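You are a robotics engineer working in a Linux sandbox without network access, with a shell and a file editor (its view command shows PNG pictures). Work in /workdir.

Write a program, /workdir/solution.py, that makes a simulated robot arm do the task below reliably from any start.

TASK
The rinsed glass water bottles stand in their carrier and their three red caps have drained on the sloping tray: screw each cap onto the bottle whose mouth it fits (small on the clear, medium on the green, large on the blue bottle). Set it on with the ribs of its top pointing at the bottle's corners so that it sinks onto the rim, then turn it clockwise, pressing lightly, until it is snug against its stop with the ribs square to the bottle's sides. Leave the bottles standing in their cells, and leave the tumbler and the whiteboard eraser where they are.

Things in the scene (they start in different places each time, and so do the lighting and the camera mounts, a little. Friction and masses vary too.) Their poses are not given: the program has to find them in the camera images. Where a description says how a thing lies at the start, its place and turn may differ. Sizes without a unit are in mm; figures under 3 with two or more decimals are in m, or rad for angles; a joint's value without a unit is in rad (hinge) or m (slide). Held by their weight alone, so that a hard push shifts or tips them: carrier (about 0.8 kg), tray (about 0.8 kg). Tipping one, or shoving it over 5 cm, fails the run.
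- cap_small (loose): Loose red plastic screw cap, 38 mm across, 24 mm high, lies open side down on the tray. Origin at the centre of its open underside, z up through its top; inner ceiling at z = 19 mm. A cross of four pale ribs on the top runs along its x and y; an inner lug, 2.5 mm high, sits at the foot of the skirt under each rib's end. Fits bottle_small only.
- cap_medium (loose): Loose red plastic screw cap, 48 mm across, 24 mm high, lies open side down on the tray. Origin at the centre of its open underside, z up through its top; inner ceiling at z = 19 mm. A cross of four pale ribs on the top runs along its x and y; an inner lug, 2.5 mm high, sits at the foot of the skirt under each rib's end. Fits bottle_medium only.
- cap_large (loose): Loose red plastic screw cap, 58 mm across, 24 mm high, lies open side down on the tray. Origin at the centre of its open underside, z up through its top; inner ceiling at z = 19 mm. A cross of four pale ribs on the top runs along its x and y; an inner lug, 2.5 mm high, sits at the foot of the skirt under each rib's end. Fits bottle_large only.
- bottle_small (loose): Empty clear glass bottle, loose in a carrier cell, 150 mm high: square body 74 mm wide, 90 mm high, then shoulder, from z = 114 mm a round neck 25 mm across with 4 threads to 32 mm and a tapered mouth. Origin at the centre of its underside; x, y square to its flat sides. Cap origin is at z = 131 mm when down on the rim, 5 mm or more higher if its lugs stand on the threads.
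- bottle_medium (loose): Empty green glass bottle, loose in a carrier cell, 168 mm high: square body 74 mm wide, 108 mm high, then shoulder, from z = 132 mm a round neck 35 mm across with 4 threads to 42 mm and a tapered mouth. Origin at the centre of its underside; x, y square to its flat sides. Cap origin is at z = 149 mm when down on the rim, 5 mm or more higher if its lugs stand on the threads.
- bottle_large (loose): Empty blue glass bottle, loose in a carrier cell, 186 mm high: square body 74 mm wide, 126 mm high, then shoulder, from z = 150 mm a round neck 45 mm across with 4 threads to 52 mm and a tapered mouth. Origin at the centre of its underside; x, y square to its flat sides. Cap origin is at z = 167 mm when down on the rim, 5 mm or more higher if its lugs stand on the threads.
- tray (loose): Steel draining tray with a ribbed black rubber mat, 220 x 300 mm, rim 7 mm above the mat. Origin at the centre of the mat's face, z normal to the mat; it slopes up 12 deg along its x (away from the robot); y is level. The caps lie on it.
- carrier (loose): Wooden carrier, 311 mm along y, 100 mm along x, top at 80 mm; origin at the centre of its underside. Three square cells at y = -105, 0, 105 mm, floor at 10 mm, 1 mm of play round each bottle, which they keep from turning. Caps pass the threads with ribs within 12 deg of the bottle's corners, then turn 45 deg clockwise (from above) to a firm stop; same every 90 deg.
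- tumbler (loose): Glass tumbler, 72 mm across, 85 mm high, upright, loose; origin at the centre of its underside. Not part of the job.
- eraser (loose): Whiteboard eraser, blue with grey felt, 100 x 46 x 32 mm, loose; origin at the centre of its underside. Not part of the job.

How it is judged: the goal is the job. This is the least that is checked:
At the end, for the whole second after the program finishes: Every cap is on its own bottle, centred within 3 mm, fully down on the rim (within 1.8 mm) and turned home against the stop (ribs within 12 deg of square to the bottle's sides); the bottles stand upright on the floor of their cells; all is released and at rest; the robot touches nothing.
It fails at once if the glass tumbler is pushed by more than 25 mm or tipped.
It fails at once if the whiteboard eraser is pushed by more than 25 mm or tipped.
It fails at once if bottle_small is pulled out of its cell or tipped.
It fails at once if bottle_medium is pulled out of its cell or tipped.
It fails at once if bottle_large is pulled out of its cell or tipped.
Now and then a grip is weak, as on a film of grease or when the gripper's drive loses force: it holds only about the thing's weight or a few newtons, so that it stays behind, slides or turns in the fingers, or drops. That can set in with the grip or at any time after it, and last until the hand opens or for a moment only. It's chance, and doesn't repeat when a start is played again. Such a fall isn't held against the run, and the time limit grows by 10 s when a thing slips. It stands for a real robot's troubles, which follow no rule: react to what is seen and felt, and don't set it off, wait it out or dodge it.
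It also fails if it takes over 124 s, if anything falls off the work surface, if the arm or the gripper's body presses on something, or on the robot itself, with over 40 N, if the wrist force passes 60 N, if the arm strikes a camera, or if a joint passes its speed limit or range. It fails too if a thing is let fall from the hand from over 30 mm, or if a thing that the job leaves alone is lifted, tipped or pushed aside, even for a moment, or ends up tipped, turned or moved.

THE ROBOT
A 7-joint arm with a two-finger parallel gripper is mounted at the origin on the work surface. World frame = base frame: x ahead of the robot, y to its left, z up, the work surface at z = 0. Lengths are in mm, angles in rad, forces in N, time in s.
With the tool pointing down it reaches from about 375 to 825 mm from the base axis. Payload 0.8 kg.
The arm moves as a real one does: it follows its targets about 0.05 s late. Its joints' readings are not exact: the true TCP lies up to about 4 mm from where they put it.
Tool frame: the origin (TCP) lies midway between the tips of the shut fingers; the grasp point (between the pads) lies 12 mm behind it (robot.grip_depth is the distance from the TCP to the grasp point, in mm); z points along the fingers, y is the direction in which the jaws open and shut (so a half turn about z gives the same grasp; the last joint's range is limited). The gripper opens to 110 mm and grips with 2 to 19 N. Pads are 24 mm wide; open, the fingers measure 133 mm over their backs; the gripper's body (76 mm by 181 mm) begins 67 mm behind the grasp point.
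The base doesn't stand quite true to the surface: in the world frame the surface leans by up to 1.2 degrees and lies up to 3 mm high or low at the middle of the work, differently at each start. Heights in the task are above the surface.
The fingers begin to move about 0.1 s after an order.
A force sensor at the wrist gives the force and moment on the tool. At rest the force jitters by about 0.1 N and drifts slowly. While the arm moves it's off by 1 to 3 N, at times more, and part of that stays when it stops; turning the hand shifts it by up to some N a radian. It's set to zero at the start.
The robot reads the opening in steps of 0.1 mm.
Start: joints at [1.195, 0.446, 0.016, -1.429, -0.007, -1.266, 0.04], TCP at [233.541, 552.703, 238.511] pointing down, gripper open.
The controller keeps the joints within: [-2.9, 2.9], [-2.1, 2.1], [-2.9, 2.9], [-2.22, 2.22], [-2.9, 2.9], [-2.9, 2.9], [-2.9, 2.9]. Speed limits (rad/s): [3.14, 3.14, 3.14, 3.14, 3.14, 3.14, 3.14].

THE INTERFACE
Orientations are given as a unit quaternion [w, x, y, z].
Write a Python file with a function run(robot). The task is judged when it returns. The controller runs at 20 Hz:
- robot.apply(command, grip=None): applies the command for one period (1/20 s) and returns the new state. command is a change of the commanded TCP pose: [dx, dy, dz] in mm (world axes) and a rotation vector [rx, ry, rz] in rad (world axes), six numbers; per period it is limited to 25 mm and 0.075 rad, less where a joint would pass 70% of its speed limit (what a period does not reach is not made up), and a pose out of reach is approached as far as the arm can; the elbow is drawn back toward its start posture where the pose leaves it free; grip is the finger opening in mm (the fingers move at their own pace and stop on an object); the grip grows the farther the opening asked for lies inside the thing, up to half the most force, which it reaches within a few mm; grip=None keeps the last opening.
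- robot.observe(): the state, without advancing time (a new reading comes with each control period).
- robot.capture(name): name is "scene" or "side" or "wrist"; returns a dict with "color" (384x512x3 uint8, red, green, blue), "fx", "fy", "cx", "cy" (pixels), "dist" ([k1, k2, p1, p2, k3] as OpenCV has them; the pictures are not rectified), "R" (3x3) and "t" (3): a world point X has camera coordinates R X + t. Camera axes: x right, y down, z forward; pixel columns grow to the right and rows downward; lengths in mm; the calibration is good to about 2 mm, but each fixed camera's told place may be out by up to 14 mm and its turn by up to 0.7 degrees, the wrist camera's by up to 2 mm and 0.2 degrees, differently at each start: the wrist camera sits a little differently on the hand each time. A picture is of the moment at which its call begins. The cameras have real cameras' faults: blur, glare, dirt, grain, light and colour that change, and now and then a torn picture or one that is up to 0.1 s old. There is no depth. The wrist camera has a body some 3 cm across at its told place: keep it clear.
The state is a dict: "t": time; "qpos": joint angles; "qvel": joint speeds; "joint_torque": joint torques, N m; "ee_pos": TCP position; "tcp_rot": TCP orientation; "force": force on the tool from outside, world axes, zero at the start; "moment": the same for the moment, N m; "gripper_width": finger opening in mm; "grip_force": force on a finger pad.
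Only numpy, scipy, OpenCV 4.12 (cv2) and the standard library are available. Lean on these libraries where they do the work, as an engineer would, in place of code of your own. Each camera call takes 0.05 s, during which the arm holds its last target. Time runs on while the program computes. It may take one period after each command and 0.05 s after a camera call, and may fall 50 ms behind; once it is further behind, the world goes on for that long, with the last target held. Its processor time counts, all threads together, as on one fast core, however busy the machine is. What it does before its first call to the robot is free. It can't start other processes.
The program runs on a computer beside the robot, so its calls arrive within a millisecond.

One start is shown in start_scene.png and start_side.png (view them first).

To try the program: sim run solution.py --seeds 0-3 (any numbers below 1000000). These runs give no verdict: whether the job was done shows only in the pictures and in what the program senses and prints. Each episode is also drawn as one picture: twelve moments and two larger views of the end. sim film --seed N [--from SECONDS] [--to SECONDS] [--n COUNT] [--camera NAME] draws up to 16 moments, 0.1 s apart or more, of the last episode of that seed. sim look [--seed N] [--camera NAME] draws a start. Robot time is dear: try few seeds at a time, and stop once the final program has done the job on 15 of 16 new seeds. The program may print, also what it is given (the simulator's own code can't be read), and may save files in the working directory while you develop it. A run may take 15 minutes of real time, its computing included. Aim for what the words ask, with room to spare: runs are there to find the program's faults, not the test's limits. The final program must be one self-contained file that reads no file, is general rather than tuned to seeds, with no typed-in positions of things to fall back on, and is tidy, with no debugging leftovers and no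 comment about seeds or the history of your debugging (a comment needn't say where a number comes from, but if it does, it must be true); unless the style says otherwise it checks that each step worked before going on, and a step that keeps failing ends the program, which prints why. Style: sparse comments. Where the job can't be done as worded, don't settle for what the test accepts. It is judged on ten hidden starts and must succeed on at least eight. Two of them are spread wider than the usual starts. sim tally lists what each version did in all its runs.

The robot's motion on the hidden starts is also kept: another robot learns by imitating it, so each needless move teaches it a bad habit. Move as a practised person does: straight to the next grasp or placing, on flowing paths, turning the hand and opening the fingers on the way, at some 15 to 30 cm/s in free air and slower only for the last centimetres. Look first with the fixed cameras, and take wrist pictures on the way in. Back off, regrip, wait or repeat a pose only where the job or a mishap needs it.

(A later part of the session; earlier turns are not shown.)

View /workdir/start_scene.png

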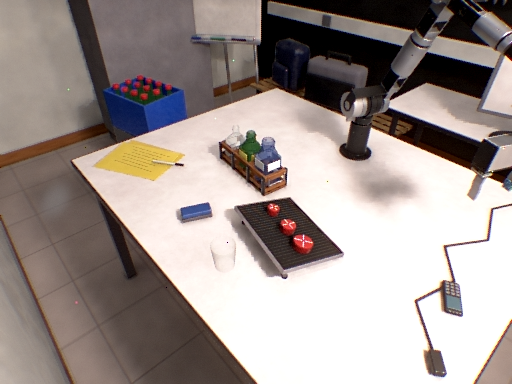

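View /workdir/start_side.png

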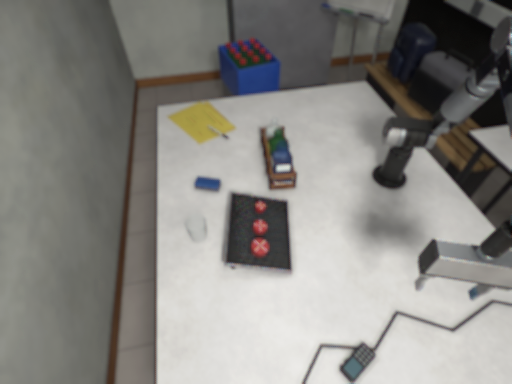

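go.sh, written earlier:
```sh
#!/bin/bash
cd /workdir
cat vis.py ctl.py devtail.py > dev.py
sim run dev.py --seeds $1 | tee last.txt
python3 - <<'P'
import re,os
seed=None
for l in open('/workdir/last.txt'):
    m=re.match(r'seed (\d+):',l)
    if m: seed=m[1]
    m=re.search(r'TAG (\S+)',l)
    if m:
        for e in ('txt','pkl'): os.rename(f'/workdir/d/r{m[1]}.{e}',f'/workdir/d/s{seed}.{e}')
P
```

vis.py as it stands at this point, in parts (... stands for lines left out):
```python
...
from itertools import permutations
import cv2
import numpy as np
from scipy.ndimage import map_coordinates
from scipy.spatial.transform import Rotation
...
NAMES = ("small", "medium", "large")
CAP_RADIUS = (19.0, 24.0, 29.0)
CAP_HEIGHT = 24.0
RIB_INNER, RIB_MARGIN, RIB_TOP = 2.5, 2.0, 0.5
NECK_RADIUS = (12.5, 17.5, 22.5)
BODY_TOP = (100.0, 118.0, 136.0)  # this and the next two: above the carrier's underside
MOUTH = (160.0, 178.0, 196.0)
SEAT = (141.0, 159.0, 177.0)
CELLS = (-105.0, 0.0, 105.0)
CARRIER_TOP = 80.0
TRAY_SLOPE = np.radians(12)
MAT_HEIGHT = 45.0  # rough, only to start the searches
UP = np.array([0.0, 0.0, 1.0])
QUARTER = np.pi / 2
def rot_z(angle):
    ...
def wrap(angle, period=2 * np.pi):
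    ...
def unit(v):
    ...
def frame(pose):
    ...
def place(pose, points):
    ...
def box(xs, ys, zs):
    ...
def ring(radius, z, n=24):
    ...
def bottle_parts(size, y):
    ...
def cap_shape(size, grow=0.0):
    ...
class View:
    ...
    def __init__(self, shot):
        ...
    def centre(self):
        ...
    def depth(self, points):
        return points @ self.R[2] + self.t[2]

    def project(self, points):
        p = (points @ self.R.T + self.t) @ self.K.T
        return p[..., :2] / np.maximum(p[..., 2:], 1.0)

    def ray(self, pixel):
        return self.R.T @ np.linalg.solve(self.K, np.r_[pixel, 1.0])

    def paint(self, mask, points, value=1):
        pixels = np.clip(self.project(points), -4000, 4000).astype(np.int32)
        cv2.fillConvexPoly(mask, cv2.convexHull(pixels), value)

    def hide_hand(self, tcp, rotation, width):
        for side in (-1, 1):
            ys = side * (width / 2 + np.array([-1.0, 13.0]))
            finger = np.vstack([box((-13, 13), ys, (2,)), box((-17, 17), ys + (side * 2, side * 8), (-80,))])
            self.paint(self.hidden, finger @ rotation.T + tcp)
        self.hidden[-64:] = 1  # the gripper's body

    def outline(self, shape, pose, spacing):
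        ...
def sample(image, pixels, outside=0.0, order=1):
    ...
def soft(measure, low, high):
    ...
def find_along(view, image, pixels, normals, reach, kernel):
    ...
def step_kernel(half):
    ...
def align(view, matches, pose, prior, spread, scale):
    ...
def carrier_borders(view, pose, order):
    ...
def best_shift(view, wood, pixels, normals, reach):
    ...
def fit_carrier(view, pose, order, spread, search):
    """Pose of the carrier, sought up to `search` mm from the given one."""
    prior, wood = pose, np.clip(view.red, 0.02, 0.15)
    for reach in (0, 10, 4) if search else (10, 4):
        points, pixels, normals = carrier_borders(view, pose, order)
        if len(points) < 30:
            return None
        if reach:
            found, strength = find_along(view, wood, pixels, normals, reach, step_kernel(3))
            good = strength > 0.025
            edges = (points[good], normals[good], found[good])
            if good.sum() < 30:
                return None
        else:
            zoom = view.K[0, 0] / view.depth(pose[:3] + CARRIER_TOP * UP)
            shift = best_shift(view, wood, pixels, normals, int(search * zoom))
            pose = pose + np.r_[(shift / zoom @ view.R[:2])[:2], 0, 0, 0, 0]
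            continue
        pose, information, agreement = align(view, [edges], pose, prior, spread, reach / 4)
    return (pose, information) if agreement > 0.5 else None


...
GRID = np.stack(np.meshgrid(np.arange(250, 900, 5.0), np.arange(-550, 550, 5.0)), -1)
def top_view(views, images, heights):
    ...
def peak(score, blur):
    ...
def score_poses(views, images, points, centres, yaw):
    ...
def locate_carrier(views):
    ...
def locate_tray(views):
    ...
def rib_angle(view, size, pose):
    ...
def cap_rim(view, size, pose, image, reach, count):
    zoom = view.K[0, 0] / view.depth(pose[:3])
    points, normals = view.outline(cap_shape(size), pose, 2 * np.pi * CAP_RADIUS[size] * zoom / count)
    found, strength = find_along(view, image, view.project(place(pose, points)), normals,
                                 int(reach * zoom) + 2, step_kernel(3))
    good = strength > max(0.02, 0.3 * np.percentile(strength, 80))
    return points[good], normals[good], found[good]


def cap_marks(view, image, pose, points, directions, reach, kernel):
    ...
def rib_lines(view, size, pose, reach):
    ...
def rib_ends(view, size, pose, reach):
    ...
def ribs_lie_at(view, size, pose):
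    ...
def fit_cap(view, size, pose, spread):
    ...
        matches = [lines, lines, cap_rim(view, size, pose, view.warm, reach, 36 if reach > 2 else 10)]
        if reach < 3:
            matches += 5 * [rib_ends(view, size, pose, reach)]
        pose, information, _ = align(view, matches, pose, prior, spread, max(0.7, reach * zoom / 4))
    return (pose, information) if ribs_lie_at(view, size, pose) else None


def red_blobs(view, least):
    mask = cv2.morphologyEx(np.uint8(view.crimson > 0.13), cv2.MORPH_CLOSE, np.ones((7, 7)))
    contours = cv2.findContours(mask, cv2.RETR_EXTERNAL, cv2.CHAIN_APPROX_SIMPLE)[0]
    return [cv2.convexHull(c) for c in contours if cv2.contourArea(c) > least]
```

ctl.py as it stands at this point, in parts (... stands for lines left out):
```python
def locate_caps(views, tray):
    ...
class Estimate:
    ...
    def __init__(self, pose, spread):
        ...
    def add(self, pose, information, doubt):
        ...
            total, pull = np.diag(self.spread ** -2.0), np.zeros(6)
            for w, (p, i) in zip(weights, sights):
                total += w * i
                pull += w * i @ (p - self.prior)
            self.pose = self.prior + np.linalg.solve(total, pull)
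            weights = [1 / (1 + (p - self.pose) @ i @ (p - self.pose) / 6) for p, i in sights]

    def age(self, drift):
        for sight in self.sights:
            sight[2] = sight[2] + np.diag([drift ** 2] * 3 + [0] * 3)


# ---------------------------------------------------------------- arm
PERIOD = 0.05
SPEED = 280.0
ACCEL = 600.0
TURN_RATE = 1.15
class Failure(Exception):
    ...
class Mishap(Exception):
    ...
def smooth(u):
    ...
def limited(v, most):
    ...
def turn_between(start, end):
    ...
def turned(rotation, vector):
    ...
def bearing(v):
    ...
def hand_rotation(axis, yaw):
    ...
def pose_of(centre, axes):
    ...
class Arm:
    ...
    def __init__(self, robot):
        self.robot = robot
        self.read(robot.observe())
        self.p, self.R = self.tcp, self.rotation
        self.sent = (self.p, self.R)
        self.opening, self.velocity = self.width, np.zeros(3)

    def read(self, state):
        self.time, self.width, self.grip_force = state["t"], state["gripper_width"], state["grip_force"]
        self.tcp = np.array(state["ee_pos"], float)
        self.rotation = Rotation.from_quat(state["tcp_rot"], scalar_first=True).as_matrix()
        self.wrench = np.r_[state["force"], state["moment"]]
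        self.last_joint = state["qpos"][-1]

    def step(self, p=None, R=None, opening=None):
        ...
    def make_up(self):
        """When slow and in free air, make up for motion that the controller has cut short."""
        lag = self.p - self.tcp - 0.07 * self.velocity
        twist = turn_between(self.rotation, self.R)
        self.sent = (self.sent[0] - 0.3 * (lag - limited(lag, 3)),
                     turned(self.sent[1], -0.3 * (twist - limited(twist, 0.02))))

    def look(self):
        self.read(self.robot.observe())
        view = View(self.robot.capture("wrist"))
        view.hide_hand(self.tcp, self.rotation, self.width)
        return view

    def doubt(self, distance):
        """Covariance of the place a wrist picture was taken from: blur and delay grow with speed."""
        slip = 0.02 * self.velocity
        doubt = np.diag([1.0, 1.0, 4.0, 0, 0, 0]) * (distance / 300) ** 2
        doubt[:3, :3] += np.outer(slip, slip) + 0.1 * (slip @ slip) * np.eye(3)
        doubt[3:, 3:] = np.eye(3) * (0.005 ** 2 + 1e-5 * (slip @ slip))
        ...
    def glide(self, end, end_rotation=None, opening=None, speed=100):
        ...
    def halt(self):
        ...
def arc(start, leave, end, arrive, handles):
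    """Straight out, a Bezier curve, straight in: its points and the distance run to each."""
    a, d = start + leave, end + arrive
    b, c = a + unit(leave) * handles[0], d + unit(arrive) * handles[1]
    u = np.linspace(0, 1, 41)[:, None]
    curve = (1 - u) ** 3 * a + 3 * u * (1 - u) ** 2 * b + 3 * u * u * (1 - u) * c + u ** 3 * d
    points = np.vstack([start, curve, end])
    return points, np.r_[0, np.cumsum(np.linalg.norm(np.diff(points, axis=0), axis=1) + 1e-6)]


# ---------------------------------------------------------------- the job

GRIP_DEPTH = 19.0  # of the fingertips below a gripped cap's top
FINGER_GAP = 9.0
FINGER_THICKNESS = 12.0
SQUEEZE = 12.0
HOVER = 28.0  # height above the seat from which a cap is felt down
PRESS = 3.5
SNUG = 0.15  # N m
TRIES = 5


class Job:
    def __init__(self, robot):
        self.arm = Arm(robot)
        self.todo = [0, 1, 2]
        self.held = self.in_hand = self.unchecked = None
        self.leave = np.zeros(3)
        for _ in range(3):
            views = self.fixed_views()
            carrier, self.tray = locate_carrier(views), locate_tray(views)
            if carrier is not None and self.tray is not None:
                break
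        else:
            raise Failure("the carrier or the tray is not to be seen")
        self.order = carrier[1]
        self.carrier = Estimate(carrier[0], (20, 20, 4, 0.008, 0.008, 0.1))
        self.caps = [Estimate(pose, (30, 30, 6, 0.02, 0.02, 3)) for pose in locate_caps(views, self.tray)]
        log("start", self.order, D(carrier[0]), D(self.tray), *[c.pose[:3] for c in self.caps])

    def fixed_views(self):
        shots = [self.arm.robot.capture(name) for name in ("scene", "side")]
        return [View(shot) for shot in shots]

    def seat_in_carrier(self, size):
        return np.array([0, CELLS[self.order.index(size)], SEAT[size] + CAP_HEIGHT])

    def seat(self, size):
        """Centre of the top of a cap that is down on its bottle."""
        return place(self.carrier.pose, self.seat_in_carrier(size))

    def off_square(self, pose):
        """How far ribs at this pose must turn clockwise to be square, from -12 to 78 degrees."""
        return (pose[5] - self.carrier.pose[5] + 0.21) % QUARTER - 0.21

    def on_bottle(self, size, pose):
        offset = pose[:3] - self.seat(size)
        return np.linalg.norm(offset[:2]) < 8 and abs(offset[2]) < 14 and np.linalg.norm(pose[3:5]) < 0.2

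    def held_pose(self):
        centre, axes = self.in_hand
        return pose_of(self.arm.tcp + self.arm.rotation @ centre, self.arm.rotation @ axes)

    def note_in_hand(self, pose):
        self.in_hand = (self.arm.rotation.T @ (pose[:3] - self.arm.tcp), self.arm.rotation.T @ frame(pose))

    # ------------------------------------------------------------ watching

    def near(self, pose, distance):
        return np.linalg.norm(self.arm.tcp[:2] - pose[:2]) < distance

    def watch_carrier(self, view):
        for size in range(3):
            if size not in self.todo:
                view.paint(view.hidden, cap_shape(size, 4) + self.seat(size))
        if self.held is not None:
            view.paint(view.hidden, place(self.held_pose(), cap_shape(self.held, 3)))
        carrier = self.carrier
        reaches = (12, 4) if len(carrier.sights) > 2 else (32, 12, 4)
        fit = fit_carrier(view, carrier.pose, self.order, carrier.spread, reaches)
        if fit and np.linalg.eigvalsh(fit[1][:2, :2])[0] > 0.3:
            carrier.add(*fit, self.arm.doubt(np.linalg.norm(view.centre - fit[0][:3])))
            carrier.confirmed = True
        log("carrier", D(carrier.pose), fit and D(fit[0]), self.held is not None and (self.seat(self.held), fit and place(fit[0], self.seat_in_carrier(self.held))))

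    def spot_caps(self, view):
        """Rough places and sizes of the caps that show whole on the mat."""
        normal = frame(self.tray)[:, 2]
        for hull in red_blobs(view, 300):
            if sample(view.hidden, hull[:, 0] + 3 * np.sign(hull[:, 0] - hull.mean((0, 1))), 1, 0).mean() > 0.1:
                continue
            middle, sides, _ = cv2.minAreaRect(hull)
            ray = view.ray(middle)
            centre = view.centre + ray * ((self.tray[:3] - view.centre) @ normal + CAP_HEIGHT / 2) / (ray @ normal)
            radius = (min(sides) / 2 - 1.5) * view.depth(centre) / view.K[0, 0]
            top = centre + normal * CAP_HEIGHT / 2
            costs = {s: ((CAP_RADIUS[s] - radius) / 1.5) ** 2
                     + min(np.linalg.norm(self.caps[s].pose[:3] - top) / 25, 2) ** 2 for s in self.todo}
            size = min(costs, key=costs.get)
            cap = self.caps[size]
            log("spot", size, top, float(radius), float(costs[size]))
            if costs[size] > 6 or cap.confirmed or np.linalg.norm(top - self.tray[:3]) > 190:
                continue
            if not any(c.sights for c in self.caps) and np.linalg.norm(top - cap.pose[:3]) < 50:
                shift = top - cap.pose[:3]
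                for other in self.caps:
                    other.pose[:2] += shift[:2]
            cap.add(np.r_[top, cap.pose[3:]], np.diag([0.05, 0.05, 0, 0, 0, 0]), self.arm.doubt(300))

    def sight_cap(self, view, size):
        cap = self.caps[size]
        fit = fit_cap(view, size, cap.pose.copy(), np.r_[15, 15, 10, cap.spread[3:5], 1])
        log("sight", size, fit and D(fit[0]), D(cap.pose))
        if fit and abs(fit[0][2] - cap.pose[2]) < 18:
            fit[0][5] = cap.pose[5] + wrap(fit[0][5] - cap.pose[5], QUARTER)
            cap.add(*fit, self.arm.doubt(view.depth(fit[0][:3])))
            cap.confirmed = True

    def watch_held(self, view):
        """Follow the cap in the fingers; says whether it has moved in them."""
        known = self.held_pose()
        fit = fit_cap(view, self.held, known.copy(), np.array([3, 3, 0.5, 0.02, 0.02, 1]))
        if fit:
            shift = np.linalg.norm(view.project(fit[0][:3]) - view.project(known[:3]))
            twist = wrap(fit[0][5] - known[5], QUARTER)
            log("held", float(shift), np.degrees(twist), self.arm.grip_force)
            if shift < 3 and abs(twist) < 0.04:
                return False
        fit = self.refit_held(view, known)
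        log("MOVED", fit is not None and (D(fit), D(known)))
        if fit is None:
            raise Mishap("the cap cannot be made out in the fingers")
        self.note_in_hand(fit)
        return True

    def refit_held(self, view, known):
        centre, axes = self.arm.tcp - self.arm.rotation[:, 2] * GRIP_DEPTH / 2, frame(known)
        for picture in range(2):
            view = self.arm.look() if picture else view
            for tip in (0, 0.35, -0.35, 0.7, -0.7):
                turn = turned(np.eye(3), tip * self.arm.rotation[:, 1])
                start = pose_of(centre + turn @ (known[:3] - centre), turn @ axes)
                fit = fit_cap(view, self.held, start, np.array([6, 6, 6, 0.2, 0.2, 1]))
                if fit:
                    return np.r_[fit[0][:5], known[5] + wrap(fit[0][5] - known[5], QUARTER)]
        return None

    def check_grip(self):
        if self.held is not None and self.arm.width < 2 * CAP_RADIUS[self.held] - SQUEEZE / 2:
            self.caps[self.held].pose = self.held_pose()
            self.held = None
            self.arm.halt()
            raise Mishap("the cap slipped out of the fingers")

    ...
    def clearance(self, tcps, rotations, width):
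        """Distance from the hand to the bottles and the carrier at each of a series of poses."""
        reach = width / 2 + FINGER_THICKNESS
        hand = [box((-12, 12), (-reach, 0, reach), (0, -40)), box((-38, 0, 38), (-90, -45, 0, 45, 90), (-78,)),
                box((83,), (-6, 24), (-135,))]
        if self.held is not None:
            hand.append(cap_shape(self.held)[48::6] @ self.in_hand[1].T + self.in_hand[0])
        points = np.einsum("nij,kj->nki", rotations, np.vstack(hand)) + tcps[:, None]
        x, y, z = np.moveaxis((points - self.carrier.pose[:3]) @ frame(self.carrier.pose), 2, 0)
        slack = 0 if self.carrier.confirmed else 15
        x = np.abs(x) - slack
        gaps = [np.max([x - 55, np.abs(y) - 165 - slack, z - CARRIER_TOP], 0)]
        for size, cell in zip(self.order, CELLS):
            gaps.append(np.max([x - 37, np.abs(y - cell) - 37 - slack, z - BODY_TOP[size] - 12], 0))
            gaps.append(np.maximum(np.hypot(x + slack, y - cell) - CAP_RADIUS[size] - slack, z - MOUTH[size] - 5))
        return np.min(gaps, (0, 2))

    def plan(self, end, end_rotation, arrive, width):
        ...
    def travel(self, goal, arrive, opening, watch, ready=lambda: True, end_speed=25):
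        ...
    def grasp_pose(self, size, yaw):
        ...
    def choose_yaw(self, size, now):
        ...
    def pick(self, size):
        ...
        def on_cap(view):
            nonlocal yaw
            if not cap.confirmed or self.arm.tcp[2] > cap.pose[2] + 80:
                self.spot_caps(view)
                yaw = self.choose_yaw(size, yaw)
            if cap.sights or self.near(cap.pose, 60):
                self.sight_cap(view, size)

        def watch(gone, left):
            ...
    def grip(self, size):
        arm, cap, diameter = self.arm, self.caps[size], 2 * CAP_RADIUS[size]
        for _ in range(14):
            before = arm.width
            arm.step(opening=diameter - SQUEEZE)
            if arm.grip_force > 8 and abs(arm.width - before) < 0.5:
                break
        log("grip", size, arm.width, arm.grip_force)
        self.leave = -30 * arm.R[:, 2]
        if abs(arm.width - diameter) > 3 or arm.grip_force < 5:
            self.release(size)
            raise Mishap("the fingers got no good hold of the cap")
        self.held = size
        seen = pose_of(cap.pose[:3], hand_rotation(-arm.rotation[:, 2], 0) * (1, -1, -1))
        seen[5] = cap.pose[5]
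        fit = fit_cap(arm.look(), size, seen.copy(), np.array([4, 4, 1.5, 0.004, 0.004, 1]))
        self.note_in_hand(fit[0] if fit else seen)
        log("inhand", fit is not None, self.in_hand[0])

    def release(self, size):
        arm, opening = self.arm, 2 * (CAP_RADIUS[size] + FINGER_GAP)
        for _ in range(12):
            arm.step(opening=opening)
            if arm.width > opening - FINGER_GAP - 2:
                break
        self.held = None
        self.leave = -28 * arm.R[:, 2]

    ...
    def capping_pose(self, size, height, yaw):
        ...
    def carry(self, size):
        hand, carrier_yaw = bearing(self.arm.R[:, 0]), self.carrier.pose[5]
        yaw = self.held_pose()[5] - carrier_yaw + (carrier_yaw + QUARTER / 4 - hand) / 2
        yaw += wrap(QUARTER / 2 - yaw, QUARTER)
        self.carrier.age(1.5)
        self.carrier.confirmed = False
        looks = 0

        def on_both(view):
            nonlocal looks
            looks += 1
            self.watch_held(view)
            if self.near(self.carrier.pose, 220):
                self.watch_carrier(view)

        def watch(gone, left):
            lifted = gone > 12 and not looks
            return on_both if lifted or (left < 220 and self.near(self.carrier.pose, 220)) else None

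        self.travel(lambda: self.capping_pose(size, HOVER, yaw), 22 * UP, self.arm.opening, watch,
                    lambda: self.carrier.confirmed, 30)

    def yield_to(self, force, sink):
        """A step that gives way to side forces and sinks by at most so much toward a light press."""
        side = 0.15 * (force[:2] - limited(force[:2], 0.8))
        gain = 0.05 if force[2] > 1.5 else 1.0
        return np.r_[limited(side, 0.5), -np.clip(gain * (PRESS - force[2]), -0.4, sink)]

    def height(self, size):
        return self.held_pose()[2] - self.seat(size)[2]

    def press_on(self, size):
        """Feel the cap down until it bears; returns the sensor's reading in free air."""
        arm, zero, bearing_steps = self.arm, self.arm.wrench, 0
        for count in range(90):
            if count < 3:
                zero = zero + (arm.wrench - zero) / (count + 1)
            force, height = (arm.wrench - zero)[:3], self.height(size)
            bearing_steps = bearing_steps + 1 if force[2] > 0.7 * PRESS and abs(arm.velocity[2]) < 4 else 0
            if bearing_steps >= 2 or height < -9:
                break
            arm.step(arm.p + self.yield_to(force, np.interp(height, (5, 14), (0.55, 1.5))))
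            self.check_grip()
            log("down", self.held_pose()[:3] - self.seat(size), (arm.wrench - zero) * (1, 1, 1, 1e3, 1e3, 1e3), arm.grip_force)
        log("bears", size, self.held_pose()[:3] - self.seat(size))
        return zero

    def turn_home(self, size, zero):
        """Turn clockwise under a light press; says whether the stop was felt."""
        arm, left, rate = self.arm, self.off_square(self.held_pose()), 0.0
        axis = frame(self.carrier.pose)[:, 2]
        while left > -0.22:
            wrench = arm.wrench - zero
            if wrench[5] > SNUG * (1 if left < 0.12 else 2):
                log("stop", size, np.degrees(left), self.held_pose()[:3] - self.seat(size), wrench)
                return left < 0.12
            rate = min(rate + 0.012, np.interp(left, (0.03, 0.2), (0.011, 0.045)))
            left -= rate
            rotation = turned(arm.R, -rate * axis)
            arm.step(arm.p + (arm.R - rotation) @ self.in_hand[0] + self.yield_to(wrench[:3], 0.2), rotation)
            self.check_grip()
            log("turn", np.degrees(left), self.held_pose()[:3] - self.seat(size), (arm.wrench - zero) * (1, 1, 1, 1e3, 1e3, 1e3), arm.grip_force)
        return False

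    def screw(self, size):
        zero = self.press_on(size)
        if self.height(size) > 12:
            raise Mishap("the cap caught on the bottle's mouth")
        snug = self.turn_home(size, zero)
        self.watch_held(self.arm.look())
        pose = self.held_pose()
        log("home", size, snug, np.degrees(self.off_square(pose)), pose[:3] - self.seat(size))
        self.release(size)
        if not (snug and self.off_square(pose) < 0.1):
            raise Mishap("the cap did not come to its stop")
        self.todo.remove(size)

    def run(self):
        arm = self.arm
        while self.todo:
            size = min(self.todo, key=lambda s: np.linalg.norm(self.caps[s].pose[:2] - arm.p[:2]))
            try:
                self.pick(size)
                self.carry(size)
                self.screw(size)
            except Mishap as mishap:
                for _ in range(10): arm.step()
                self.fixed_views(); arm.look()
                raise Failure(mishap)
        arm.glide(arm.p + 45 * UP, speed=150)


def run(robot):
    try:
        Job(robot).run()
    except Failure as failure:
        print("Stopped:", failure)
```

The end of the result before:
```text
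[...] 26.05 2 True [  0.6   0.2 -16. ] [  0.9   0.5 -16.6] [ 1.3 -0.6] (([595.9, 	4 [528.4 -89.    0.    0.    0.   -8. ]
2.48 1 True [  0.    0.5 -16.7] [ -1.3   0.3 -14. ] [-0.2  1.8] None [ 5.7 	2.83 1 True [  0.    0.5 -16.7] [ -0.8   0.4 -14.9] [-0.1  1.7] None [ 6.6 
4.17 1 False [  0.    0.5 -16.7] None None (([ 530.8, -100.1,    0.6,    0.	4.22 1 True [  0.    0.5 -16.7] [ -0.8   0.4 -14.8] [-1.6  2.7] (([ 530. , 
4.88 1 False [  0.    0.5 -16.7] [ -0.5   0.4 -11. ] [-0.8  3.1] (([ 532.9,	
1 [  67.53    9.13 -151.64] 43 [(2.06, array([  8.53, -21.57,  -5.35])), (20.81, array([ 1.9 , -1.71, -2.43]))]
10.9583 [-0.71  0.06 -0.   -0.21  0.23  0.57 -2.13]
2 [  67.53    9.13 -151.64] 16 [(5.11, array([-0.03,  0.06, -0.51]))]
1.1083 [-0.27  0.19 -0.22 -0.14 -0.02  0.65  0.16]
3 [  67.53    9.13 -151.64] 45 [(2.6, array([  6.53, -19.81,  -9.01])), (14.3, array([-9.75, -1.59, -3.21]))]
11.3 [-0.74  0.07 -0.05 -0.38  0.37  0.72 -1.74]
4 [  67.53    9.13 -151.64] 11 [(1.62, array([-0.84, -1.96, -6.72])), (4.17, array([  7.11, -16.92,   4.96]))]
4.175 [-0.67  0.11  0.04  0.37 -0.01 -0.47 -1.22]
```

```bash
cd /workdir; python3 - <<'E'
s=open('vis.py').read()
s=s.replace("""    def hide_hand(self, tcp, rotation, width):
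""","""    def set_hand(self, tcp, rotation, width):
        self.tcp, self.hand = tcp, rotation
""")
s=s.replace("""    def paint(self""","""    def hit(self, pixel, point, normal):
        \"\"\"Where a pixel's ray meets a plane.\"\"\"
        ray = self.R.T @ np.linalg.solve(self.K, np.r_[pixel, 1.0])
        return self.centre + ray * ((point - self.centre) @ normal) / (ray @ normal)

    def zoom(self, point):
        return self.K[0, 0] / self.depth(point)

    def paint(self""")
s=s.replace("""    def ray(self, pixel):
        return self.R.T @ np.linalg.solve(self.K, np.r_[pixel, 1.0])

""","")
s=s.replace("view.K[0, 0] / view.depth(","view.zoom(")
a=s.index('def red_blobs')
s=s[:a]+'''def red_blobs(view, least):
    """Middle, narrowest width and wholeness of each cap-coloured patch."""
    mask = np.uint8((view.crimson > 0.12) & (view.red > 0.12))
    mask = cv2.morphologyEx(mask, cv2.MORPH_CLOSE, np.ones((9, 9)))
    for contour in cv2.findContours(mask, cv2.RETR_EXTERNAL, cv2.CHAIN_APPROX_NONE)[0]:
        if cv2.contourArea(contour) > least:
            middle, sides, _ = cv2.minAreaRect(contour)
            around = contour[:, 0] + 2 * np.sign(contour[:, 0] - middle)
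            yield np.array(middle), min(sides) - 3, sample(view.hidden, around, 1, 0).mean() < 0.08
'''
open('vis.py','w').write(s)

s=open('ctl.py').read()
def sub(a,b,new):
    global s
    i=s.index(a);j=s.index(b,i);s=s[:i]+new+s[j:]
s=s.replace("""        self.opening, self.velocity = self.width, np.zeros(3)
""","""        self.opening, self.velocity = self.width, np.zeros(3)
        shot = robot.capture("wrist")
        self.mount = (shot["R"] @ self.tcp + shot["t"], shot["R"] @ self.rotation)
""").replace("""        self.last_joint = state["qpos"][-1]
""","")
sub("    def look(self):","    def doubt",'''    def look(self):
        """A wrist picture. It may be a moment old, so the hand's pose is taken from the camera's."""
        view = View(self.robot.capture("wrist"))
        view.set_hand(view.centre + view.R.T @ self.mount[0], view.R.T @ self.mount[1], self.width)
        return view

''')
sub("    def held_pose(self):","    # ------------------------------------------------------------ watching",'''    def held_pose(self, view=None):
        """Pose of the held cap, now or when a picture was taken."""
        tcp, hand = (view.tcp, view.hand) if view else (self.arm.tcp, self.arm.rotation)
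        return pose_of(tcp + hand @ self.in_hand[0], hand @ self.in_hand[1])

    def note_in_hand(self, view, pose):
        self.in_hand = (view.hand.T @ (pose[:3] - view.tcp), view.hand.T @ frame(pose))

''')
s=s.replace("place(self.held_pose(), cap_shape(self.held, 3))","place(self.held_pose(view), cap_shape(self.held, 3))")
s=s.replace("""        reaches = (12, 4) if len(carrier.sights) > 2 else (32, 12, 4)
        fit = fit_carrier(view, carrier.pose, self.order, carrier.spread, reaches)
        if fit and np.linalg.eigvalsh(fit[1][:2, :2])[0] > 0.3:""","""        fit = fit_carrier(view, carrier.pose, self.order, carrier.spread, 0 if carrier.confirmed else 48)
        if fit and np.linalg.eigvalsh(fit[1][:2, :2])[0] > 3:""")
s=s.replace("""            carrier.confirmed = True
""","""            carrier.confirmed = len(carrier.sights) > 1 and np.linalg.norm((fit[0] - carrier.pose)[:2]) < 4
        else:
            carrier.confirmed = False
""")
s=s.replace("slack = 0 if self.carrier.confirmed else 15","slack = 0 if self.carrier.sights else 25")
sub("    def spot_caps(self","    def check_grip",'''    def spot_caps(self, view):
        """Correct the rough places of the caps on the mat, telling them apart by their size."""
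        normal = frame(self.tray)[:, 2]
        for middle, across, whole in red_blobs(view, 300):
            centre = view.hit(middle, self.tray[:3] + normal * CAP_HEIGHT / 2, normal)
            top, radius = centre + normal * CAP_HEIGHT / 2, across / 2 / view.zoom(centre)
            apart = {s: np.linalg.norm(self.caps[s].pose[:3] - top) for s in self.todo}
            costs = {s: whole * ((CAP_RADIUS[s] - radius) / 1.5) ** 2 + min(apart[s] / 30, 2) ** 2 for s in apart}
            size = min(costs, key=costs.get)
            cap = self.caps[size]
            log("spot", size, top, float(radius), whole, float(costs[size]))
            if cap.sights or costs[size] > (6 if whole else 2.5) or np.linalg.norm(top - self.tray[:3]) > 190:
                continue
            if whole and apart[size] < 50 and not self.spotted:
                for other in self.caps:
                    if other is not cap and not other.sights:
                        other.move_to(other.pose[:3] + top - cap.pose[:3])
            if whole:
                self.spotted.add(size)
            if whole or (size not in self.spotted and apart[size] > 12):
                cap.move_to(top)

    def sight_cap(self, view, size):
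        cap = self.caps[size]
        fit = fit_cap(view, size, cap.pose.copy(), np.r_[15, 15, 10, cap.spread[3:5], 1])
        log("sight", size, fit and D(fit[0]), D(cap.pose))
        if fit and abs(fit[0][2] - cap.pose[2]) < 18:
            fit[0][5] = cap.pose[5] + wrap(fit[0][5] - cap.pose[5], QUARTER)
            cap.add(*fit, self.arm.doubt(view.depth(fit[0][:3])))
            cap.confirmed = True

    def watch_held(self, view):
        """Follow the cap if it has moved in the fingers; says whether it could be made out."""
        known = self.held_pose(view)
        if ribs_lie_at(view, self.held, known):
            return True
        pivot = view.tcp - view.hand[:, 2] * GRIP_DEPTH / 2
        for tip in (0, 0.4, -0.4):
            turn = turned(np.eye(3), tip * view.hand[:, 1])
            start = pose_of(pivot + turn @ (known[:3] - pivot), turn @ frame(known))
            fit = fit_cap(view, self.held, start, np.array([6, 6, 6, 0.1, 0.1, 1]))
            if fit:
                fit[0][5] = known[5] + wrap(fit[0][5] - known[5], QUARTER)
                self.note_in_hand(view, fit[0])
                log("MOVED", self.in_hand[0], np.degrees(fit[0][3:] - known[3:]), self.arm.grip_force)
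                return True
        log("UNSEEN")
        return False

''')
s=s.replace("""    def age(self, drift):""","""    def move_to(self, position):
        self.pose[:3] = self.prior[:3] = position

    def age(self, drift):""")
s=s.replace("self.held = self.in_hand = self.unchecked = None","self.held = self.in_hand = None\n        self.spotted = set()")
s=s.replace("""            self.caps[self.held].pose = self.held_pose()
            self.held = None
            self.arm.halt()
""","""            self.held = None
""")
s=s.replace("""            if cap.sights or self.near(cap.pose, 60):""","""            if size in self.spotted or self.near(cap.pose, 60):""")
s=s.replace("""        fit = fit_cap(arm.look(), size, seen.copy(), np.array([4, 4, 1.5, 0.004, 0.004, 1]))
        self.note_in_hand(fit[0] if fit else seen)""","""        view = arm.look()
        fit = fit_cap(view, size, seen.copy(), np.array([4, 4, 1, 0.004, 0.004, 1]))
        self.note_in_hand(view, fit[0] if fit else seen)""")
s=s.replace("""        if abs(arm.width - diameter) > 3 or arm.grip_force < 5:
            self.release(size)
""","""        if abs(arm.width - diameter) > 3 or arm.grip_force < 5:
""")
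sub("        self.carrier.age(1.5)","    def yield_to",'''        self.carrier.age(1.5)
        sightings, looks, unseen = 0, 0, 0

        def on_both(view):
            nonlocal sightings, looks, unseen
            looks += 1
            unseen = 0 if self.watch_held(view) else unseen + 1
            if unseen > 2 or not self.sits_well():
                raise Mishap("the cap has slid too far in the fingers")
            if self.near(self.carrier.pose, 220):
                self.watch_carrier(view)
                sightings += self.carrier.confirmed

        def watch(gone, left):
            lifted = gone > 12 and not looks
            return on_both if lifted or unseen or (left < 220 and self.near(self.carrier.pose, 220)) else None

        self.travel(lambda: self.capping_pose(size, HOVER, yaw), 22 * UP, self.arm.opening, watch,
                    lambda: sightings > 0 and not unseen, 30)

    def sits_well(self):
        centre, axes = self.in_hand
        return abs(centre[0]) < 8 and centre[2] < -7 and axes[2, 2] < -np.cos(0.3)

''')
sub("    def turn_home(self","def run(robot)",'''    def turn_home(self, size, zero):
        """Turn clockwise under a light press; says whether the stop was felt."""
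        arm, left, rate, unloaded = self.arm, self.off_square(self.held_pose()), 0.0, 0
        axis = frame(self.carrier.pose)[:, 2]
        while left > -0.22 and self.height(size) > -LOWEST:
            wrench = arm.wrench - zero
            if wrench[5] > SNUG * (1 if left < 0.12 else 2):
                log("stop", size, np.degrees(left), self.held_pose()[:3] - self.seat(size), wrench)
                return left < 0.12
            unloaded = unloaded + 1 if wrench[2] < 1.5 else 0
            sinking = unloaded > 1 and abs(left - QUARTER / 2) < 0.2
            rate = min(rate + 0.012, 0.01 if sinking else np.interp(left, (0.0, 0.17), (0.012, 0.045)))
            left -= rate
            rotation = turned(arm.R, -rate * axis)
            give = self.yield_to(wrench[:3], 0.6 if sinking else 0.15)
            arm.step(arm.p + (arm.R - rotation) @ self.in_hand[0] + give, rotation)
            self.check_grip()
            log("turn", np.degrees(left), self.held_pose()[:3] - self.seat(size), (arm.wrench - zero) * (1, 1, 1, 1e3, 1e3, 1e3), arm.grip_force)
        return False

    def screw(self, size):
        zero = self.press_on(size)
        if self.height(size) > 11:
            raise Mishap("the cap caught on the bottle's mouth")
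        snug = self.turn_home(size, zero)
        seen = any(self.watch_held(self.arm.look()) for _ in range(2))
        pose = self.held_pose()
        log("home", size, snug, np.degrees(self.off_square(pose)), pose[:3] - self.seat(size), self.arm.rotation.T @ (pose[:3] - self.seat(size)), self.in_hand[0])
        self.release(size)
        if not (snug and seen and self.off_square(pose) < 0.1 and self.on_bottle(size, pose)):
            self.caps[size] = Estimate(pose, CAP_SPREAD)
            raise Mishap("the cap did not come to its stop")

    # ------------------------------------------------------------ mishaps

    def rest_on(self, point):
        """A point and the normal of the surface under a place: the mat or the table."""
        x, y, _ = (point - self.tray[:3]) @ frame(self.tray)
        pose = self.tray if abs(x) < 110 and abs(y) < 150 else self.carrier.pose
        return pose[:3], frame(pose)[:, 2]

    def other_tops(self, size):
        return [self.caps[s].pose[:3] if s in self.todo else self.seat(s) for s in range(3) if s != size]

    def recognise(self, view, size):
        """Pose of this cap if it shows upright in a wrist picture."""
        starts = [self.caps[size].pose.copy()]
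        for middle, across, whole in red_blobs(view, 300):
            if whole:
                distance = view.K[0, 0] * 2 * CAP_RADIUS[size] / across
                centre = view.hit(middle, view.centre + distance * view.R[2], view.R[2])
                normal = self.rest_on(centre)[1]
                starts.append(pose_of(centre + normal * CAP_HEIGHT / 2, hand_rotation(normal, 0) * (1, -1, -1)))
        for start in starts:
            others = [view.project(top) for top in self.other_tops(size)]
            if np.linalg.norm(others - view.project(start[:3]), axis=1).min() > 25 * view.zoom(start[:3]):
                fit = fit_cap(view, size, start, np.array([15, 15, 15, 0.06, 0.06, 1]))
                if fit:
                    return fit[0]
        return None

    def stray_place(self, size):
        """Where the fixed cameras see red that is none of the other caps."""
        views, best = self.fixed_views(), (0.08, None)
        for view in views:
            for top in self.other_tops(size):
                view.paint(view.hidden, cap_shape(2, 14) + top)
        red = [soft(v.crimson, 0.14, 0.25) * (1 - v.hidden) for v in views]
        for height in (15, 55, 100):
            maps = [cv2.GaussianBlur(top_view([v], [r], (height,)), (0, 0), 2) for v, r in zip(views, red)]
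            spot, strength = peak(np.sqrt(maps[0] * maps[1]) + 0.3 * np.maximum(*maps), 8)
            best = max(best, (strength, np.r_[spot, height]), key=lambda b: b[0])
        return best[1]

    def hover_over(self, point, height):
        yaw = bearing(point)
        end = np.r_[point[:2] - 15 * unit(point[:2]), point[2] + height]
        rotation, opening = hand_rotation(UP, yaw), self.arm.opening if self.held is not None else 110
        while self.clearance(end[None], rotation[None], opening)[0] < 25:
            end[2] += 15
        self.travel(lambda: (end, rotation), 2 * UP, opening, lambda gone, left: None, end_speed=10)

    def find(self, size):
        """Find a cap that is not where it should be, once it lies still."""
        arm, before = self.arm, None
        for attempt in range(12):
            pose = self.recognise(arm.look(), size)
            log("find", pose is not None and D(pose))
            if pose is not None and before is not None and np.linalg.norm((pose - before)[:2]) < 3:
                self.caps[size] = Estimate(pose, CAP_SPREAD)
                self.spotted.add(size)
                return
            if pose is None and before is None and attempt % 3 == 1:
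                spot = self.stray_place(size)
                log("stray", spot)
                self.hover_over(self.caps[size].pose[:3] if spot is None else spot, 110 + 10 * attempt)
            before = pose
            for _ in range(2):
                arm.step()
        raise Failure(f"the {NAMES[size]} cap is not to be found lying upright")

    def put_back(self, size):
        """Lower a badly held cap onto the place where it lay."""
        arm, pose = self.arm, self.caps[size].pose
        tcp, rotation = self.grasp_pose(size, self.choose_yaw(size, bearing(arm.R[:, 0])))
        axis = frame(pose)[:, 2]
        self.travel(lambda: (tcp + 22 * axis, rotation), 15 * axis, arm.opening, lambda gone, left: None)
        zero = arm.wrench
        for _ in range(22):
            if (arm.wrench - zero)[:3] @ axis > 3:
                break
            arm.step(arm.p - axis)
        self.release(size)

    def recover(self, size, attempt):
        arm = self.arm
        arm.halt()
        if self.held is None:
            self.release(size)
            self.find(size)
        elif not (self.watch_held(arm.look()) and self.sits_well()):
            self.leave = 25 * UP * self.near(self.seat(size), 40)
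            self.put_back(size)
            self.find(size)
        else:
            self.carrier.age(5)
            self.carrier.confirmed = False
            arm.glide(arm.p + (30 + 10 * attempt) * UP)

    def regrip(self, size):
        """Take a new hold of a cap that sits on its bottle, with room to turn."""
        arm, pose = self.arm, self.caps[size].pose
        yaw = self.carrier.pose[5] + np.clip(wrap(bearing(arm.R[:, 0]) - self.carrier.pose[5]),
                                             self.off_square(pose) - 0.8, 1.5)
        axis = frame(self.carrier.pose)[:, 2]
        arm.glide(pose[:3] - GRIP_DEPTH * axis, hand_rotation(axis, yaw), speed=60)
        self.grip(size)

    # ------------------------------------------------------------ the whole

    def cap_bottle(self, size):
        trouble = None
        for attempt in range(TRIES):
            try:
                if trouble:
                    self.recover(size, attempt)
                pose = self.caps[size].pose
                if self.held is None and self.on_bottle(size, pose) and self.near(pose, 12):
                    self.regrip(size)
                else:
                    if self.held is None:
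                        self.pick(size)
                    if not self.on_bottle(size, self.held_pose()):
                        self.carry(size)
                self.screw(size)
                return
            except Mishap as mishap:
                trouble = f"{NAMES[size]} cap: {mishap}"
                print(f"{self.arm.time:.1f} s, {trouble}")
                log("MISHAP", trouble)
        raise Failure(f"{trouble}, after {TRIES} tries")

    def run(self):
        arm = self.arm
        while self.todo:
            size = min(self.todo, key=lambda s: np.linalg.norm(self.caps[s].pose[:2] - arm.p[:2]))
            self.cap_bottle(size)
            self.todo.remove(size)
        arm.glide(arm.p + 45 * UP, speed=150)
        print("All three caps are screwed home.")


''')
s=s.replace("TRIES = 5","LOWEST = 10.0\nTRIES = 6\nCAP_SPREAD = (30, 30, 6, 0.02, 0.02, 3)").replace("Estimate(pose, (30, 30, 6, 0.02, 0.02, 3))","Estimate(pose, CAP_SPREAD)")
s=s.replace("height < -9","height < -LOWEST").replace("return self.held_pose()[2] - self.seat(size)[2]","return self.held_pose()[2] - self.seat(size)[2]")
open('ctl.py','w').write(s)
E
sed -i 's/^SEAT = (141.0, 159.0, 177.0)/SEAT = (141.0, 159.0, 177.0)\nSEAT_BIAS = 4.0/' vis.py; sed -i 's/SEAT\[size\] + CAP_HEIGHT\]/SEAT[size] + CAP_HEIGHT + SEAT_BIAS]/' ctl.py
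cat > sm.sh <<'E'
for s in "$@"; do echo == $s; grep -E ' (start|bears|home|MOVED|MISHAP|UNSEEN|find|stray|inhand)' d/s$s.txt | cut -c1-200; done
E
./go.sh 1-8 | grep -v -E 'drawn|TAG|printed'; sh sm.sh 1 2 3 4 5 6 7 8
```

```text
seed 1: ran (28.75 s, 0.05 s of it while the program computed)
  peaks (forces smoothed over 0.04 s; joint_speed as a share of its limit): {'wrist_N': 10.53, 'joint_speed': 0.67}
    All three caps are screwed home.
seed 2: ran (30.85 s, 0.05 s of it while the program computed)
  peaks (forces smoothed over 0.04 s; joint_speed as a share of its limit): {'wrist_N': 8.55, 'joint_speed': 0.38}
    7.7 s, large cap: the cap did not come to its stop
    9.6 s, large cap: the cap did not come to its stop
    All three caps are screwed home.
seed 3: ran (28.03 s, 0.08 s of it while the program computed)
  peaks (forces smoothed over 0.04 s; joint_speed as a share of its limit): {'wrist_N': 7.35, 'joint_speed': 0.66}
    All three caps are screwed home.
seed 4: ran (25.83 s, 0.08 s of it while the program computed)
  peaks (forces smoothed over 0.04 s; joint_speed as a share of its limit): {'wrist_N': 8.44, 'joint_speed': 0.44}
    All three caps are screwed home.
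seed 5: ran (34.86 s, 0.06 s of it while the program computed)
  peaks (forces smoothed over 0.04 s; joint_speed as a share of its limit): {'wrist_N': 7.67, 'joint_speed': 0.47}
    13.0 s, medium cap: the cap slipped out of the fingers
    30.4 s, large cap: the cap did not come to its stop
    All three caps are screwed home.
seed 6: ran (31.94 s, 0.09 s of it while the program computed)
  peaks (forces smoothed over 0.04 s; joint_speed as a share of its limit): {'wrist_N': 8.98, 'joint_speed': 0.45}
    3.1 s, large cap: the cap slipped out of the fingers
    All three caps are screwed home.
seed 7: ran (26.0 s, 0.05 s of it while the program computed)
  peaks (forces smoothed over 0.04 s; joint_speed as a share of its limit): {'wrist_N': 14.05, 'joint_speed': 0.52}
    All three caps are screwed home.
seed 8: ran (29.2 s, 0.05 s of it while the program computed)
  peaks (forces smoothed over 0.04 s; joint_speed as a share of its limit): {'wrist_N': 8.98, 'joint_speed': 0.31}
    All three caps are screwed home.
8 run
== 1
0.20 start (0, 1, 2) [428. 293.   0.   0.   0.   4.] [ 479.  -109.    45.    -2.2  -11.8  -10.5] [491.5 -32.5  69.2] [ 466.5 -177.5   69.6] [ 476.5 -107.5   69. ]
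3.95 inhand True [  0.6  -0.6 -17.3]
6.70 bears 0 [ 1.6  0.1 10.4]
8.15 MOVED [ -0.2  -0.8 -11. ] [-2.3 -0.6  0.4] 9.50
8.15 home 0 True -3.79 [1.8 0.1 4.5] [ 1.5 -1.  -4.5] [ -0.2  -0.8 -11. ]
11.85 inhand True [  0.2  -0.8 -18.1]
15.95 bears 2 [-0.2 -0.2  4.2]
17.30 home 2 True -2.63 [ 1.6 -0.4  3. ] [ 1.4 -0.8 -3. ] [  0.2  -0.8 -18.1]
21.30 inhand True [ -1.6  -0.7 -16.3]
25.45 bears 1 [0.8 0.7 2.8]
26.80 home 1 True -2.88 [ 2.5 -0.2  2.6] [ 2.3 -1.  -2.6] [ -1.6  -0.7 -16.3]
== 2
0.15 start (1, 0, 2) [502.6 -85.    0.    0.    0.   -8. ] [551.  332.   45.    2.8 -11.7  13.5] [565.  261.9  68.9] [545.  341.9  68.8] [525.  426.9  68.9]
2.70 inhand True [ -1.2   0.8 -19.3]
6.40 bears 2 [-0.   0.5  6.8]
7.45 home 2 True 7.54 [-0.1  1.2  4.1] [-1.1 -0.3 -4.1] [ -1.2   0.8 -19.3]
7.65 MISHAP large cap: the cap did not come to its stop
7.80 find [505.6  -0.  204.2  -6.1  -4.3  -2.9]
7.95 find [505.6  -0.3 204.7  -6.4  -4.3  -3. ]
9.00 inhand False [ -0.1   1.2 -17.2]
9.20 bears 2 [-0.4  3.4  0.3]
9.35 MOVED [  0.4   0.4 -18.5] [-7.9 -4.2  0.8] 9.53
9.35 home 2 True 6.02 [0.4 3.5 1.5] [-2.4 -2.6 -1.5] [  0.4   0.4 -18.5]
9.55 MISHAP large cap: the cap did not come to its stop
9.70 find [506.6  -0.9 206.8  -8.4  -4.5  -3.6]
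9.85 find [506.6  -0.8 206.6  -8.4  -4.3  -3.6]
10.50 inhand False [  1.7   0.3 -18.6]
10.75 bears 2 [1.2 2.7 2.4]
10.90 MOVED [  1.5   0.5 -18.3] [-7.6 -4.5 -0.1] 9.49
10.90 home 2 True 4.48 [1.3 2.7 2. ] [-1.2 -2.7 -2. ] [  1.5   0.5 -18.3]
13.95 inhand True [  1.9   0.8 -17. ]
17.85 bears 0 [0.5 0.3 3.4]
19.30 home 0 True -3.96 [ 0.3 -0.2  3.5] [ 0.3 -0.3 -3.5] [  1.9   0.8 -17. ]
22.90 inhand True [ -0.8   0.6 -17.1]
27.55 bears 1 [ 0.7  0.5 -0.3]
28.90 home 1 True -2.61 [ 0.2  0.2 -0.1] [-0.1 -0.3  0.1] [ -0.8   0.6 -17.1]
== 3
0.23 start (0, 2, 1) [588. 158.   0.   0.   0.   0.] [ 437.  -158.    45.    -3.7  -11.4  -18. ] [ 438.3 -155.9   69.7] [453.3 -85.9  68.1] [ 413.3 -235.9   69.9]
4.08 inhand True [  0.1   0.4 -16.9]
8.03 bears 1 [1.  0.3 1.5]
9.53 home 1 True -4.73 [ 0.2 -2.1  1.6] [ 1.4  1.6 -1.6] [  0.1   0.4 -16.9]
13.03 inhand True [ -0.7   0.7 -16.8]
16.18 bears 0 [-0.5  1.6  5.6]
17.63 home 0 True -4.22 [1.2 0.1 5.6] [ 1.2  0.1 -5.6] [ -0.7   0.7 -16.8]
20.73 inhand True [  0.9   0.4 -17.5]
24.78 bears 2 [-1.   0.5  1.8]
26.08 home 2 True -2.06 [-1.1 -0.7  1.7] [-0.7  1.1 -1.7] [  0.9   0.4 -17.5]
== 4
0.23 start (2, 0, 1) [ 523.4 -111.     0.     0.     0.    -8. ] [420.  299.   45.    2.2 -11.8  10.5] [432.6 312.5  72.7] [422.6 392.5  73.7] [447.6 217.5  72.1]
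2.58 inhand True [  0.7   0.5 -18.3]
6.13 bears 1 [0.8 0.5 8. ]
7.58 home 1 True -4.20 [ 3.2 -0.5  8.1] [ 3.2  0.5 -8.1] [  0.7   0.5 -18.3]
10.33 inhand True [  1.6   0.4 -17.4]
13.93 bears 2 [-0.4 -0.2  6.1]
15.23 home 2 True -2.05 [ 0.2 -1.2  4.8] [ 0.9  0.9 -4.8] [  1.6   0.4 -17.4]
18.83 inhand True [  2.6   0.6 -17.6]
22.38 bears 0 [0.5 0.1 7. ]
23.88 home 0 True -4.76 [ 3.1 -0.8  7.1] [ 3.1  0.3 -7.1] [  2.6   0.6 -17.6]
== 5
0.21 start (1, 2, 0) [555.3 242.7   0.    0.    0.   -4. ] [530.  -97.   45.   -1.3 -11.9  -6. ] [541.   -8.5  69.9] [536.  -83.5  70.5] [ 526.  -178.5   70.5]
3.96 inhand True [  1.5   1.1 -17.7]
7.71 bears 0 [1.1 0.6 5.4]
9.06 home 0 True -2.78 [ 0.8 -3.2  5.4] [ 1.7  2.8 -5.4] [  1.5   1.1 -17.7]
12.66 inhand True [  0.8   1.1 -17.6]
12.96 MISHAP medium cap: the cap slipped out of the fingers
13.46 find False
13.61 find False
13.71 stray [ 540. -180.   55.]
15.61 find [ 528.8 -192.2  113.4   -0.5  -11.9  -27.7]
15.76 find [ 528.8 -192.2  113.3   -0.6  -12.2  -27.8]
18.21 inhand True [  2.5   1.  -17.8]
21.56 bears 1 [0.2 0.  2.6]
22.96 home 1 True -3.44 [ 2.2 -1.9  2.8] [ 2.1  2.  -2.8] [  2.5   1.  -17.8]
25.96 inhand True [  1.1   1.  -16.9]
29.61 bears 2 [-0.7 -0.4  8.2]
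30.21 home 2 False 26.46 [-0.7 -2.2  3.6] [ 0.3  2.3 -3.6] [  1.1   1.  -16.9]
30.41 MISHAP large cap: the cap did not come to its stop
30.56 find [562.  249.8 209.5  -1.   -3.4 -65.9]
30.71 find [563.7 248.3 209.9   1.2   0.8 -58.7]
31.41 inhand True [  1.1   0.8 -18.6]
31.66 bears 2 [ 1.2 -3.9  1.2]
32.91 home 2 True -3.36 [-0.2 -5.1  1.2] [ 4.   3.1 -1.2] [  1.1   0.8 -18.6]
== 6
0.24 start (1, 0, 2) [ 485.3 -227.3    0.     0.     0.    -4. ] [514.  308.   45.   -2.5 -11.7 -12. ] [522.6 322.   70.7] [502.6 237.   70.3] [542.6 397.   71.5]
2.84 inhand True [  1.1   1.3 -18.7]
3.14 MISHAP large cap: the cap slipped out of the fingers
3.59 find [524.6 380.8  71.3  -2.4 -10.8 -55.7]
3.74 find [524.5 380.8  71.4  -1.9 -10.6 -55.8]
5.19 inhand True [  0.4   0.9 -18.2]
9.09 bears 2 [ 1.3 -0.6  5.2]
10.49 home 2 True -3.38 [ 1.8 -0.9  4.9] [ 1.9  0.5 -4.9] [  0.4   0.9 -18.2]
13.59 inhand True [  2.9   1.1 -17.8]
18.84 bears 1 [-0.2 -0.4 -6. ]
20.29 MOVED [  3.9   1.  -23.1] [ 1.  -0.9  0.1] 9.50
20.29 home 1 True -3.96 [-0.4 -0.4 -0.5] [0.  0.6 0.5] [  3.9   1.  -23.1]
24.44 inhand True [  1.1   1.3 -17.5]
28.44 bears 0 [1.2 0.  8.4]
29.99 home 0 True -5.43 [ 4.5 -0.5  8.4] [ 4.3  1.1 -8.5] [  1.1   1.3 -17.5]
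== 7
0.20 start (0, 2, 1) [438.4 264.    0.    0.    0.   -8. ] [518.  -77.   45.    4.9 -11.   24. ] [483.8   0.4  69.6] [ 553.8 -149.6   70.2] [513.8 -69.6  69.4]
3.85 inhand True [  1.4   0.1 -18. ]
6.50 bears 0 [0.3 0.2 8.3]
8.00 home 0 True -4.91 [ 2.  -1.6  8.9] [ 2.   1.5 -8.9] [  1.4   0.1 -18. ]
10.65 inhand True [  1.2  -0.1 -17.8]
14.00 bears 2 [-1.1 -0.8  9.1]
15.35 home 2 True -2.52 [ 0.8 -1.5  8.7] [ 0.6  1.6 -8.7] [  1.2  -0.1 -17.8]
18.70 inhand True [  2.6  -0.  -18.9]
22.65 bears 1 [-0.6 -1.1  8.5]
24.05 home 1 True -3.25 [ 0.8 -1.6  8.7] [ 1.2  1.3 -8.7] [  2.6  -0.  -18.9]
== 8
0.20 start (1, 0, 2) [ 510.7 -302.3    0.     0.     0.     4. ] [592.  259.   45.   -2.5 -11.7 -12. ] [588.1 262.6  68.6] [568.1 177.6  68.2] [598.1 342.6  67.1]
3.05 inhand True [ -0.2  -0.1 -18.4]
7.35 bears 2 [1.6 0.8 5.1]
8.75 home 2 True -3.36 [2.7 0.7 5.1] [ 2.8 -0.1 -5.1] [ -0.2  -0.1 -18.4]
11.90 inhand True [  0.2  -0.2 -17. ]
16.15 bears 1 [1.5 0.2 5.1]
17.55 home 1 True -3.56 [ 2.7 -0.9  5.3] [ 2.8 -0.4 -5.2] [  0.2  -0.2 -17. ]
21.70 inhand True [  0.4  -0.1 -17.7]
25.85 bears 0 [1.6 0.4 5.3]
27.25 home 0 True -3.43 [ 2.4 -0.4  5.3] [ 2.3 -0.7 -5.3] [  0.4  -0.1 -17.7]
```

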